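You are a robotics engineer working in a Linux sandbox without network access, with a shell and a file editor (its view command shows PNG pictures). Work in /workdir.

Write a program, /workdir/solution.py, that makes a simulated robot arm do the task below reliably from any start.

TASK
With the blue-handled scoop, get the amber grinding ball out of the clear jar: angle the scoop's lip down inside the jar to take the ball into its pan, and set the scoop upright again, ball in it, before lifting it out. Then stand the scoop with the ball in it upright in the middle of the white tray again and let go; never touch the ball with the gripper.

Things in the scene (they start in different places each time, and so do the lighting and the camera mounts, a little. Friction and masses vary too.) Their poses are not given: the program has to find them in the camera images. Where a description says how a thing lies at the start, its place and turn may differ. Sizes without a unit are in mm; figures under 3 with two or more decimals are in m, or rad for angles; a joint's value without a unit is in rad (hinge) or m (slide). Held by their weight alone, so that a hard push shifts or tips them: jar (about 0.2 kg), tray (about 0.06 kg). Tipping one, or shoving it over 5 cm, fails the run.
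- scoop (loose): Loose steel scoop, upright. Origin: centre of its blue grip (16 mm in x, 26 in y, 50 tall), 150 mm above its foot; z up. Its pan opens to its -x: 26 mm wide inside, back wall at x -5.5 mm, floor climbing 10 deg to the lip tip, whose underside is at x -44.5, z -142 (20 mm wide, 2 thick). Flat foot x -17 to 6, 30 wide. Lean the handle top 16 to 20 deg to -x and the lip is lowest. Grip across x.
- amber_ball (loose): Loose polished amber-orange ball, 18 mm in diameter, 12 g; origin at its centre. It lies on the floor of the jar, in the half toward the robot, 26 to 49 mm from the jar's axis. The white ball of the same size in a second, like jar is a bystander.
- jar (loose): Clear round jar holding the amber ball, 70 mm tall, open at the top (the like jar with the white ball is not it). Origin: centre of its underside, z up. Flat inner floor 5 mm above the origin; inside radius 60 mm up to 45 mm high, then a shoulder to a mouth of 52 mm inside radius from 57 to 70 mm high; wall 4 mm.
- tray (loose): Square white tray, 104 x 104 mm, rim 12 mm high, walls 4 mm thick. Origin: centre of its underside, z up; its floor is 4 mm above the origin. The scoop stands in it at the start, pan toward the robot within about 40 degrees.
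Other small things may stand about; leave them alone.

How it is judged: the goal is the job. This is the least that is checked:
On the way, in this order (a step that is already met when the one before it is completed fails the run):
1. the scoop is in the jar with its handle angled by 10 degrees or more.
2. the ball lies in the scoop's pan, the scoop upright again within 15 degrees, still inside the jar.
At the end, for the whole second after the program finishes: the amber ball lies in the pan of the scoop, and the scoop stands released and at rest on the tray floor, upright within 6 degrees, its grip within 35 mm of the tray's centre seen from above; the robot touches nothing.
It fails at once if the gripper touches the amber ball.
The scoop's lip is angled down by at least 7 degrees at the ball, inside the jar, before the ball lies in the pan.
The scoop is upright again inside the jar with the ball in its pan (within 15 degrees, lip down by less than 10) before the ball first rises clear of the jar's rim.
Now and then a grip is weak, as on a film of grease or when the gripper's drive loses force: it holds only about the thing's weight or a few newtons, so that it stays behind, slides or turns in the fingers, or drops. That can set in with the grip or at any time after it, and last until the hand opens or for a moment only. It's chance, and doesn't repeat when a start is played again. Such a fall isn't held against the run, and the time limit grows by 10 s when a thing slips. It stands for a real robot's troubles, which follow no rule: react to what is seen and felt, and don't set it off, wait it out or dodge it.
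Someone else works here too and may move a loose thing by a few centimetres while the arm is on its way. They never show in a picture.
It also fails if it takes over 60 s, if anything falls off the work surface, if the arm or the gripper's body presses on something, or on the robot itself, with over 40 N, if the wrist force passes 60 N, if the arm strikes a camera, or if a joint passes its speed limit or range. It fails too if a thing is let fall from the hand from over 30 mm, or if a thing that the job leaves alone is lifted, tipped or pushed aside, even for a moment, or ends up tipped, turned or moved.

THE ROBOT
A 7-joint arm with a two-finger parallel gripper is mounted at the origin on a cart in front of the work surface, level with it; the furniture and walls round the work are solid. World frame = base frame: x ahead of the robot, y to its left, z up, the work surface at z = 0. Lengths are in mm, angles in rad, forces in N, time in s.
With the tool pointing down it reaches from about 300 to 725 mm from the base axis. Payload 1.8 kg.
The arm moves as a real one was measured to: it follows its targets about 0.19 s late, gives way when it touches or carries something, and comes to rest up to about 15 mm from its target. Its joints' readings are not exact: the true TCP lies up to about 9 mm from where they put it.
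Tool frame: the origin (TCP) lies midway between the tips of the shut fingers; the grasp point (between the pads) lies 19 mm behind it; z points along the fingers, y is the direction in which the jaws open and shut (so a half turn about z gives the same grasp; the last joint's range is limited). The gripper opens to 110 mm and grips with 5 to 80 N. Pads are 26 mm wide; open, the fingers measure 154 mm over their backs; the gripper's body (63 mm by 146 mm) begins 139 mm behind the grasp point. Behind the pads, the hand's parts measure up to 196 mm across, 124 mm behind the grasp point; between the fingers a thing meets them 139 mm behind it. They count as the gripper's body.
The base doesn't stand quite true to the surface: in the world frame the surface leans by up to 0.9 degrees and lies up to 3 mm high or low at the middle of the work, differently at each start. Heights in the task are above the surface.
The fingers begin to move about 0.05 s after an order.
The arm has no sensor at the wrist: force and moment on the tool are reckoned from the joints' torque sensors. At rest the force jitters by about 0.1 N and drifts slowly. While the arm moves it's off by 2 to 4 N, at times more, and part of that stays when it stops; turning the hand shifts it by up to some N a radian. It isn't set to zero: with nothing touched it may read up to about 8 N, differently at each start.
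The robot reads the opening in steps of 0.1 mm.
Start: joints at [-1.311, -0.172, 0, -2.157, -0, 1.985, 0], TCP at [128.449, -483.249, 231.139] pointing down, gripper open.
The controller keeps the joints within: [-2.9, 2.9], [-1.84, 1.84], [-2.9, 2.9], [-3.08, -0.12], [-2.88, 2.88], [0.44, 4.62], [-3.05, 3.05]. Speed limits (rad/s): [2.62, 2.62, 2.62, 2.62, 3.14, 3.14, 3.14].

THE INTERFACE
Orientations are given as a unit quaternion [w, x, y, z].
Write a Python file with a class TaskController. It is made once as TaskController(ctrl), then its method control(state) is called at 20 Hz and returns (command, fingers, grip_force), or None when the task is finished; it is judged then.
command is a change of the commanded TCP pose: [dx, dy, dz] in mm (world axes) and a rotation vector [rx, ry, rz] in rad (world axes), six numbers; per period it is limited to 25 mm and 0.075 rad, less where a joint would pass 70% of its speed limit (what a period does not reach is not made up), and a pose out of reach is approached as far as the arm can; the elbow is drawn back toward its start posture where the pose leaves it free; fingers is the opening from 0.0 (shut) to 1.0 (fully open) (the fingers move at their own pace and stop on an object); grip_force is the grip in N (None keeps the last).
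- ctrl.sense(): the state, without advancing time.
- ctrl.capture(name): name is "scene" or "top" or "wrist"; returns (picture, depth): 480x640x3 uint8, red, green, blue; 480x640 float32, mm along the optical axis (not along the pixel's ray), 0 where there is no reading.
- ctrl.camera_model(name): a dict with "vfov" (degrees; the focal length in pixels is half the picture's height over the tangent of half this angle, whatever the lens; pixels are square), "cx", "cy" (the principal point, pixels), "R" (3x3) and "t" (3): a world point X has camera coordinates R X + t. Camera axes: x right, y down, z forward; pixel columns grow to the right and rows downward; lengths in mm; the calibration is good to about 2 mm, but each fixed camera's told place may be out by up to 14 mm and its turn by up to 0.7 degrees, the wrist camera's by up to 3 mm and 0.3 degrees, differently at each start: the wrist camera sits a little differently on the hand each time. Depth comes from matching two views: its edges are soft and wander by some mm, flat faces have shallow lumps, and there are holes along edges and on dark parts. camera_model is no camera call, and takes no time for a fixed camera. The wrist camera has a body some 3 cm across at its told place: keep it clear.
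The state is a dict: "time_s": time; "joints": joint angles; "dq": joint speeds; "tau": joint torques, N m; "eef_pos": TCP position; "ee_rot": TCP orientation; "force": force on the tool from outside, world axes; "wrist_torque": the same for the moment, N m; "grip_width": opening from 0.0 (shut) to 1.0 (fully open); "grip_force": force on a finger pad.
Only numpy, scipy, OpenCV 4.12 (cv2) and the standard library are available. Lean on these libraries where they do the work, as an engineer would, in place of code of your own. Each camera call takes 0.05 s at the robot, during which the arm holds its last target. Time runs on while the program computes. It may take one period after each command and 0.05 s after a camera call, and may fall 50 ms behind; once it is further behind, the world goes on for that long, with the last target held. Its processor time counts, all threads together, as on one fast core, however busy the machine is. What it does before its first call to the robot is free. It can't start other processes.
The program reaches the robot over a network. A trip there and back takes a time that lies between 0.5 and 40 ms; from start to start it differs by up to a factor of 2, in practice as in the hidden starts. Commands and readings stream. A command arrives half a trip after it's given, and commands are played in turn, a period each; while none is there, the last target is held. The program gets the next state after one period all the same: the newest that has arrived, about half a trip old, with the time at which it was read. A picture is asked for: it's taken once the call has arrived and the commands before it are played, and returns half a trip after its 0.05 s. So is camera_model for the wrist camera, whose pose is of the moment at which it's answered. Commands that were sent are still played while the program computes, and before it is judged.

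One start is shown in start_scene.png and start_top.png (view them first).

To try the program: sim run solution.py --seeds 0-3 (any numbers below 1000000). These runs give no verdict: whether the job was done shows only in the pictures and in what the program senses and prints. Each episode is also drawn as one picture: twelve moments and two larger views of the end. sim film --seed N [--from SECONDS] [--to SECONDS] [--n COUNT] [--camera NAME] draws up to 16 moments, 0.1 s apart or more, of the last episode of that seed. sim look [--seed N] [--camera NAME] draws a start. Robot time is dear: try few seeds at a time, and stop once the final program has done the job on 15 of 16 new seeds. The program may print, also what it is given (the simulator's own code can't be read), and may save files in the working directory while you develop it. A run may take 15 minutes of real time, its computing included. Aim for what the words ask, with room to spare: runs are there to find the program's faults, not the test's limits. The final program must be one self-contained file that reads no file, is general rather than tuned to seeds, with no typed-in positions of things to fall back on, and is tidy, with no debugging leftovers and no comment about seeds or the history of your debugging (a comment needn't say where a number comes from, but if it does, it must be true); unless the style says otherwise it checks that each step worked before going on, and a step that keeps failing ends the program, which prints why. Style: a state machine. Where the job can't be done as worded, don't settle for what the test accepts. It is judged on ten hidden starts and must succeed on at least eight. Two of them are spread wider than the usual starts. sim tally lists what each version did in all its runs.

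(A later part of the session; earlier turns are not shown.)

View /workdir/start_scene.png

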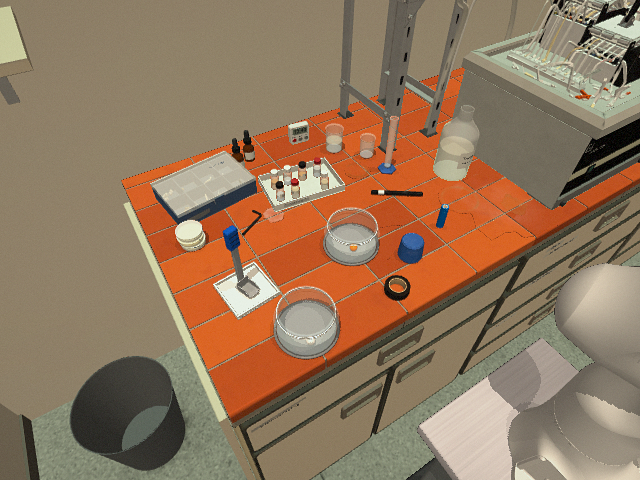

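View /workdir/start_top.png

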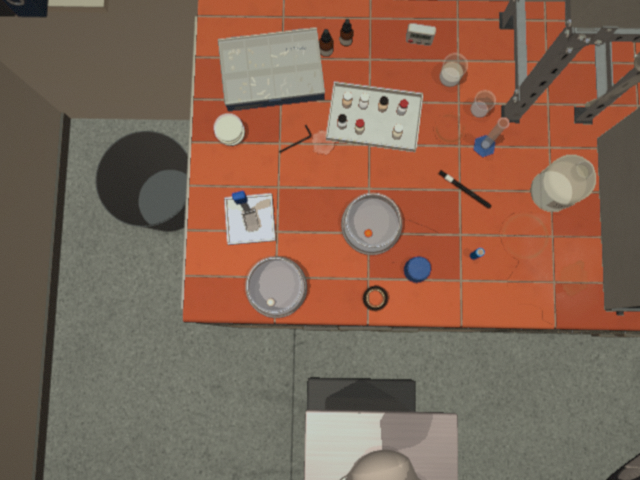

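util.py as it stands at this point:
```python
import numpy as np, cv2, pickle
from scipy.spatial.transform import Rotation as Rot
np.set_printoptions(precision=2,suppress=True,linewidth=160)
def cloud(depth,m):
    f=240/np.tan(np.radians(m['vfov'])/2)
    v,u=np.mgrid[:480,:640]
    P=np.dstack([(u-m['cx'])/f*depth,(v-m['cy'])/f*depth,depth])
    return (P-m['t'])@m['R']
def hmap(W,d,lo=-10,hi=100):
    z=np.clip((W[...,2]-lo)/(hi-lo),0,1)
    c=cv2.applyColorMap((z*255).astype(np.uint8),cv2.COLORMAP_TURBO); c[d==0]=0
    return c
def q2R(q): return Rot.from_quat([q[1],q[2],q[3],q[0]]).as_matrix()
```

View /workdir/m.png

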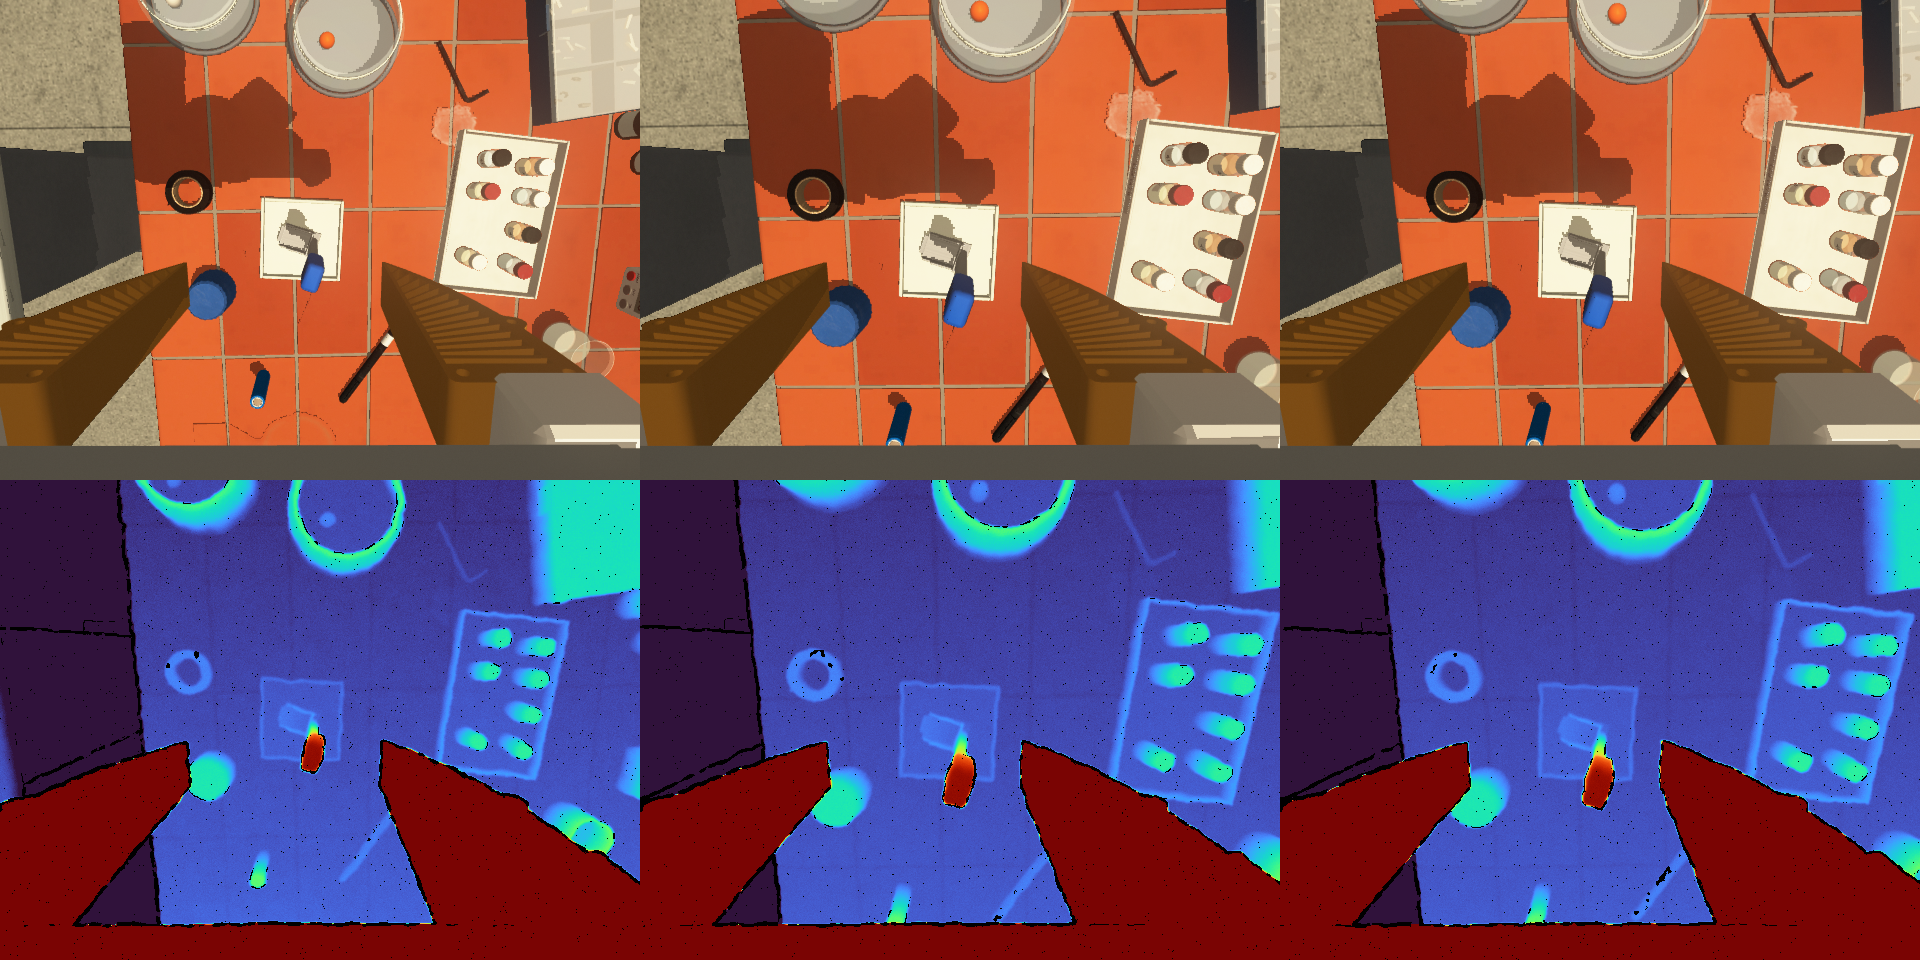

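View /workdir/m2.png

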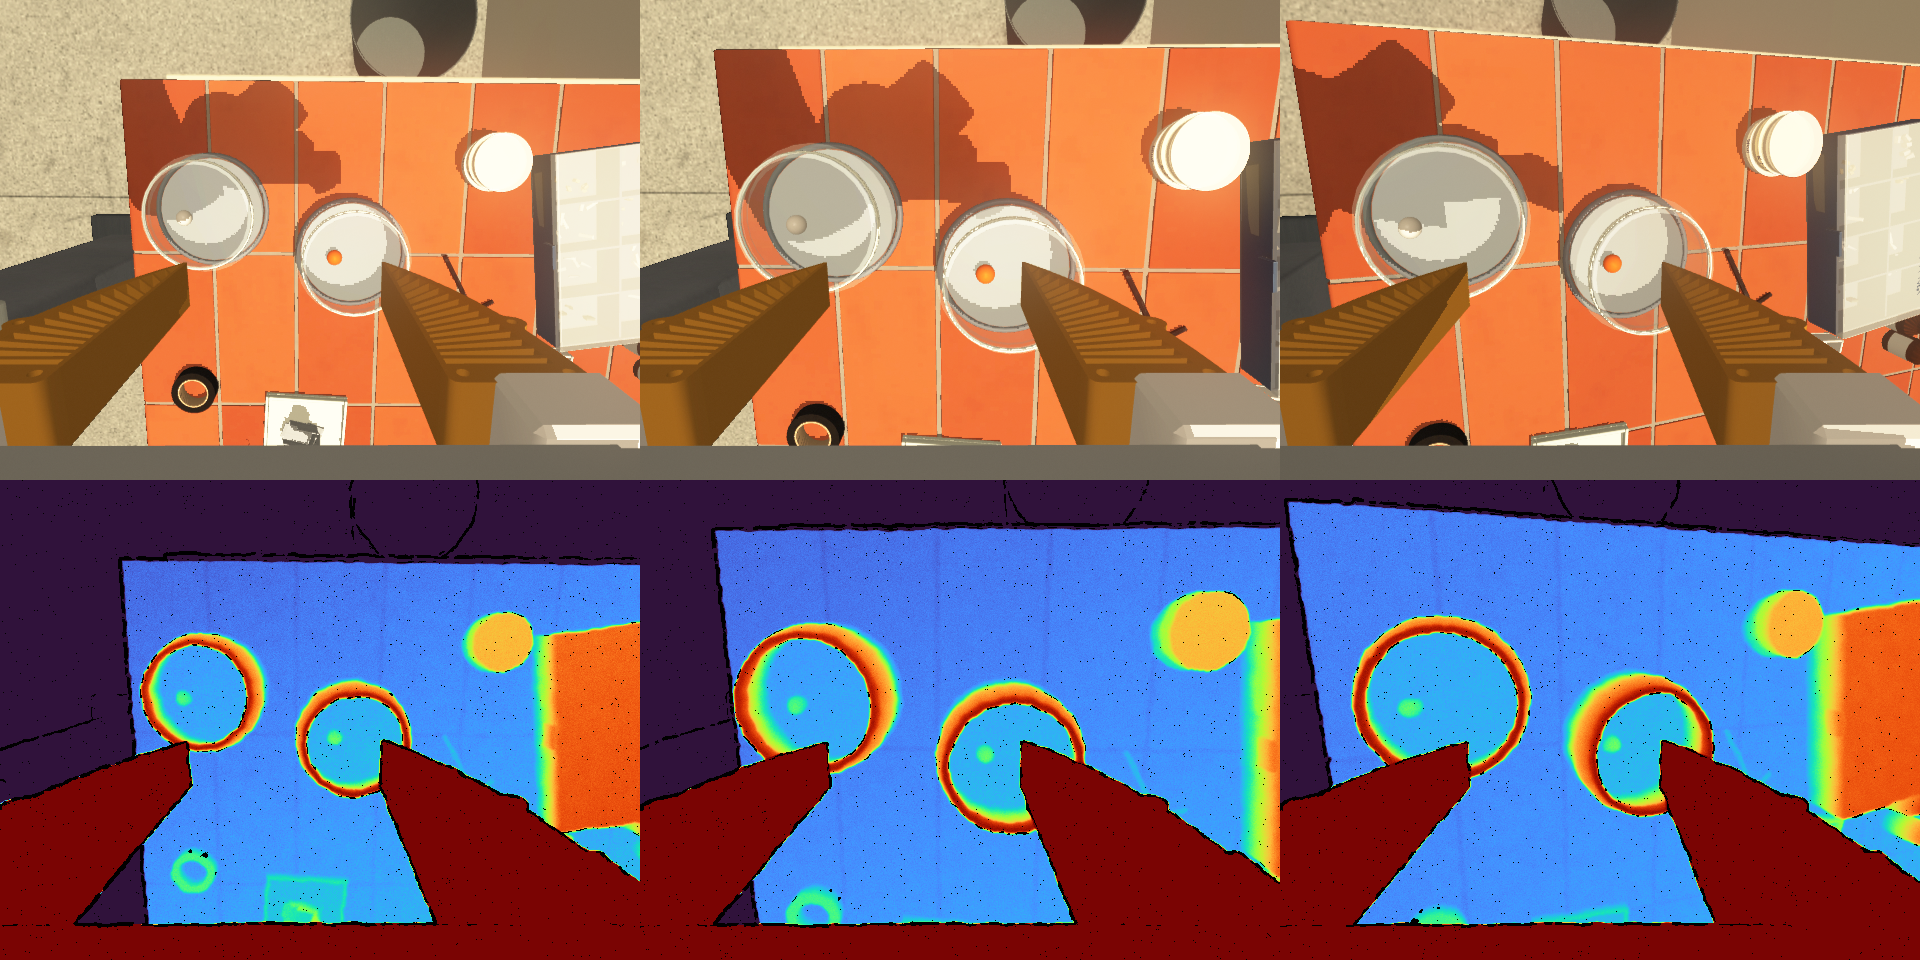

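```bash
cd /workdir; cat > kin.py <<'E'
from util import *
DH=[(0,333,0),(0,0,-1),(0,316,1),(82.5,0,1),(-82.5,384,-1),(0,0,1),(88,0,1)]
def fk(q):
    T=np.eye(4); ax=[];og=[]
    for (a,d,al),t in zip(DH,q):
        ca,sa=(1,0) if al==0 else (0,al); c,s=np.cos(t),np.sin(t)
        T=T@np.array([[c,-s,0,a],[s*ca,c*ca,-sa,-sa*d],[s*sa,c*sa,ca,ca*d],[0,0,0,1]])
        ax.append(T[:3,2]);og.append(T[:3,3])
    return T,np.array(ax),np.array(og)
E
python3 -c "
from kin import *
log,pics=pickle.load(open('d/p1.pkl','rb'))
np.set_printoptions(precision=3)
for i in (0,100,400,600):
    st=log[i][0];T,_,_=fk(st['joints']);print(T[:3,:3].T@(st['eef_pos']-T[:3,3]),Rot.from_matrix(T[:3,:3].T@q2R(st['ee_rot'])).as_rotvec(),st['joints'])
np.set_printoptions(precision=2)
for i in range(150,470,5):
    st,p,R,tag=log[i];T,ax,og=fk(st['joints']);J=np.vstack([np.cross(ax,st['eef_pos']-og).T,ax.T])
    e=np.r_[p-st['eef_pos'],Rot.from_matrix(R@q2R(st['ee_rot']).T).as_rotvec()]
    k=[0,1,3,4,5,6]
    print('%.2f'%st['time_s'],1000*np.linalg.solve(J[:,k],e),(1000*(log[i+1][0]['joints']-log[i-1][0]['joints'])*10).round(0))
for n,(im,d),m,st,tag in pics[1:]:
    W=cloud(d,m);k=(d>0)&(abs(W[...,2])<15)&(im[...,0]>1.5*im[...,1].astype(float))&(W[...,0]>360)
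    P=W[k]
    for it in range(5):
        A=np.c_[P[:,:2]-[545,130],np.ones(len(P))];c=np.linalg.lstsq(A,P[:,2],rcond=None)[0];r=P[:,2]-A@c;P=P[abs(r)<3*r.std()]
    R=q2R(st['ee_rot']);cc=-m['R'].T@m['t']
    print(tag,np.degrees(c[:2]),c[2],r.std(),R.T@(cc-st['eef_pos']))
im=pics[2][1][0];cv2.imwrite('m.png',cv2.resize(im[190:340,240:380,::-1],None,fx=6,fy=6,interpolation=cv2.INTER_CUBIC))
"
```

View /workdir/m.png

```text
[ -0.   -0.  348.3] [ 0.  0. -0.] [-1.311 -0.173  0.    -2.156  0.     1.985 -0.   ]
[  0.   -0.  348.3] [ 0.  0. -0.] [-0.146 -0.067  0.154 -1.872  0.025  1.822 -1.552]
[  0.    0.  348.3] [0. 0. 0.] [ 0.024 -0.025 -0.006 -2.     0.014  1.988 -1.544]
[  0.   -0.  348.3] [0. 0. 0.] [ 0.466 -0.097  0.071 -2.367 -0.254  2.512 -0.848]
7.68 [ -0.28 -12.16 -18.72 -15.7   22.26  -7.84] [ 43.  -0. -43.  -0.  -1.  -0.  -0.]
8.05 [ -0.23  -8.62 -14.48 -15.97  21.53  -7.55] [ 14.  -0. -14.  -0.  -0.   0.   0.]
8.30 [ -0.1   -1.17  -5.52 -16.38  19.38  -7.15] [ 17.   0. -17.  -0.  -1.   5.  -0.]
8.55 [  0.02   8.84   6.47 -16.8   15.88  -6.66] [ 16.  -0. -16.  -0.  -1.   7.  -0.]
8.80 [  0.13  19.37  19.68 -17.17  11.38  -6.22] [ 15.  11. -15.   6.  -1.   8.  -0.]
9.05 [  0.16  23.4   25.6  -17.37   8.58  -5.86] [ 13.  40. -14.  46.  -1.  -0.  -0.]
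9.30 [  0.2   21.66  24.44 -17.42   6.43  -5.61] [ 12.  44. -12.  50.  -1.  -0.   0.]
9.55 [  0.16  17.8   20.69 -17.37   4.92  -5.51] [ 11.  35. -11.  40.  -1.  -0.  -0.]
9.80 [  0.1   12.43  14.73 -17.22   4.46  -5.56] [ 10.  21. -10.  24.  -0.  -0.  -0.]
10.05 [  0.08   9.3   11.28 -17.09   4.43  -5.61] [10.  4. -9.  5.  0. -0. -0.]
10.30 [  0.03   9.07  10.94 -17.01   4.43  -5.68] [ 9. -0. -9.  0.  0.  0.  0.]
10.55 [ -0.02   7.39   8.85 -16.85   4.82  -5.77] [ 7.  0. -8.  0.  0. -0.  0.]
10.80 [ -0.05   1.31   1.35 -16.58   6.24  -5.95] [ 7. -0. -7.  0.  0.  0.  0.]
11.05 [ -0.11  -7.84  -9.93 -16.22   8.4   -6.18] [ 7. -0. -6.  0. -0.  0.  0.]
11.30 [ -0.24 -18.68 -23.35 -15.81  10.95  -6.41] [ 6.  0. -6.  0.  0.  0. -0.]
11.55 [ -0.35 -29.8  -37.06 -15.45  13.56  -6.61] [ 5. -0. -5. -3. -0. -0. -0.]
11.80 [ -0.44 -39.21 -46.08 -15.16  15.86  -6.75] [  5. -12.  -5. -27.  -0.  -0.  -0.]
12.05 [ -0.45 -39.8  -45.83 -15.    17.36  -6.82] [  5. -37.  -4. -41.   0.  -0.  -0.]
12.30 [ -0.47 -34.34 -40.31 -14.93  17.89  -6.85] [  4. -30.  -4. -32.  -0.   0.  -0.]
12.55 [ -0.43 -29.32 -34.56 -14.95  17.77  -6.82] [  4. -11.  -3. -13.  -0.   0.   0.]
12.80 [ -0.4  -28.4  -33.4  -14.98  17.76  -6.81] [ 3.  0. -3. -1.  0.  0.  0.]
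13.05 [ -0.14 -28.4  -33.32 -15.    17.75  -6.53] [ 3. -0. -3.  0.  0. -0. -0.]
13.30 [  2.33 -28.35 -33.26 -14.99  17.77  -3.85] [ 4. -0. -1. -0.  0. -0. -0.]
13.55 [  5.1  -28.24 -33.16 -14.92  17.85   1.02] [13.  0. -0. -0. -0.  0.  0.]
13.80 [  7.25 -28.05 -32.95 -14.86  17.86   7.28] [19.  0. -0. -0. -0. -0.  0.]
14.05 [  8.72 -27.79 -32.64 -14.82  17.88  14.05] [22.  0. -0. -0. -0. -0.  0.]
14.30 [  9.48 -27.47 -32.25 -14.77  17.88  20.49] [23. -0. -0. -0. -0.  0.  0.]
14.55 [  9.02 -27.09 -31.81 -14.77  17.82  23.26] [22.  0. -0. -0. -0.  0. 19.]
14.80 [  7.17 -26.83 -31.5  -14.8   17.72  21.7 ] [18. -0. -0. -0.  0. -0. 17.]
15.05 [  4.48 -26.77 -31.38 -14.84  17.66  19.05] [ 9.  0. -0. -0. -0. -0.  8.]
15.30 [  3.54 -26.75 -31.37 -14.84  17.65  18.14] [ 1. -0.  0. -0. -0.  0.  1.]
15.55 [  3.45 -26.77 -31.37 -14.84  17.65  18.05] [ 1.  0.  0. -0. -0.  0.  1.]
15.80 [  1.57 -26.87 -31.51 -14.9   17.65  16.31] [ 1.  0.  0.  0. -0.  0.  0.]
16.05 [ -2.51 -27.17 -31.84 -14.92  17.64  12.23] [ 0.  0. -2.  0. -0.  0.  0.]
16.30 [ -5.69 -27.56 -32.31 -15.06  17.65   6.5 ] [  0.  -0. -18.  -0.  -0.   0.   0.]
16.55 [ -7.28 -27.9  -32.73 -15.26  17.66  -0.06] [  0.  -0. -21.  -0.  -0.  -0.   0.]
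16.80 [ -8.53 -28.19 -33.05 -15.44  17.63  -6.61] [ -0.   0. -22.  -0.   0.   0.   0.]
17.05 [ -9.02 -28.32 -33.25 -15.56  17.6  -12.35] [  0.  -0. -20.  -0.  -2.  -0.  -0.]
17.30 [ -8.55 -28.4  -33.32 -15.02  17.61 -16.35] [  0.   0. -16.   0.  -3.  -0.  -0.]
17.55 [ -6.84 -28.42 -33.32 -14.68  17.63 -16.44] [  0.  -0. -10.   0.  -0.   0.  -8.]
17.80 [ -5.52 -28.4  -33.33 -14.65  17.65 -15.17] [-0.  0. -1. -0. -0. -0. -1.]
18.05 [ -5.55 -28.4  -33.32 -14.66  17.69 -15.14] [-0. -0.  0.  0.  0.  0.  0.]
18.30 [ -5.54 -28.6  -32.78 -14.68  16.88 -15.09] [-0.  0.  0. -0. -0. -0. -0.]
18.55 [ -5.55 -29.61 -29.6  -14.7   12.54 -15.02] [-0. -3. -0.  0. -0. -0. -0.]
18.80 [ -5.57 -29.48 -24.35 -14.72   5.41 -14.92] [ -0. -13.  -0.  -0.   0.  -0.  -0.]
19.05 [ -5.6  -27.7  -17.83 -14.72  -3.4  -14.81] [ -0. -19.   0.  -0.   0.  -0.  -0.]
19.30 [ -5.63 -25.05 -10.84 -14.74 -12.71 -14.68] [ -0. -21.  -0.   0.  -0.   0.  -0.]
19.55 [ -5.67 -21.92  -4.26 -14.74 -21.33 -14.57] [ -0. -21.  -0.  -0.   0.  -0.  -0.]
19.80 [ -5.72 -18.61   0.95 -14.72 -28.1  -14.5 ] [  0. -18.  -0.  -0.  -0.  -0.  -0.]
20.05 [ -5.78 -15.56   3.88 -14.71 -31.88 -14.45] [  0. -13.   0.   0.   0.  -1.  -0.]
20.30 [ -5.8  -13.53   3.5  -14.66 -30.61 -14.47] [-0. -4. -0.  4.  0. -6. -0.]
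20.55 [ -5.69 -13.26   3.14 -14.65 -30.14 -14.45] [-0. -0.  0.  0.  0. -0. -0.]
20.80 [ -5.63 -13.25   3.08 -14.68 -30.02 -14.42] [-0.  0.  0.  0. -0. -0. -0.]
21.05 [ -5.59 -12.54   0.83 -14.65 -27.1  -14.43] [-0.  0. -0. -0.  0. -0.  0.]
21.30 [ -5.47 -11.08  -3.88 -14.58 -20.93 -14.51] [-0. -0. -0.  0. -0. -0.  0.]
21.55 [ -5.4   -9.16 -10.21 -14.54 -12.68 -14.63] [-0.  0.  0.  0.  0. -0. -0.]
21.80 [ -5.26  -6.98 -16.88 -14.48  -3.46 -14.76] [-1. -0.  0. -9.  0. -0.  0.]
22.05 [ -5.1   -4.7  -18.49 -14.46   5.55 -14.82] [ -0.   0.   0. -27.   0.   0.  -0.]
22.30 [ -4.96  -3.53 -18.33 -14.49  13.14 -14.82] [ -0.   7.   0. -18.  -0.  -0.   0.]
22.55 [ -4.86  -4.24 -18.36 -14.53  18.16 -14.81] [ -0.   8.  -0. -12.   0.  -0.  -0.]
22.80 [ -4.76  -5.45 -17.08 -14.56  19.54 -14.76] [-0.  4.  0. -6.  0.  0.  0.]
23.05 [ -4.74  -5.96 -16.39 -14.58  19.54 -14.75] [ 0.  0. -0. -0. -0.  0.  0.]
23.30 [ -4.73  -5.97 -16.35 -14.6   19.53 -14.73] [-0. -0. -0.  0.  0.  0. -0.]
23.67 [  8.24  -6.44 -13.71 -14.46  16.55  -1.78] [ 0.  0. -0.  0.  0. -0.  0.]
go [-0.03 -1.41] 1.8835019343818458 0.9847531882862979 [  72.01   17.94 -222.11]
go [-0.01 -1.33] 1.9714913841010697 0.8756356373029911 [  72.02   17.94 -222.11]
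steps [-0.   -1.31] 2.100158352772532 0.8781914023201534 [  72.04   17.94 -222.13]
jar [ 0.48 -0.95] 7.255311003504764 0.9229018715348205 [  72.01   17.94 -222.11]
jar [ 0.43 -0.83] 6.880182423542425 0.8053108929295745 [  72.01   17.94 -222.11]
tilt [ 0.38 -0.39] 6.974151175909457 0.8036146312384637 [  72.02   17.95 -222.13]
```

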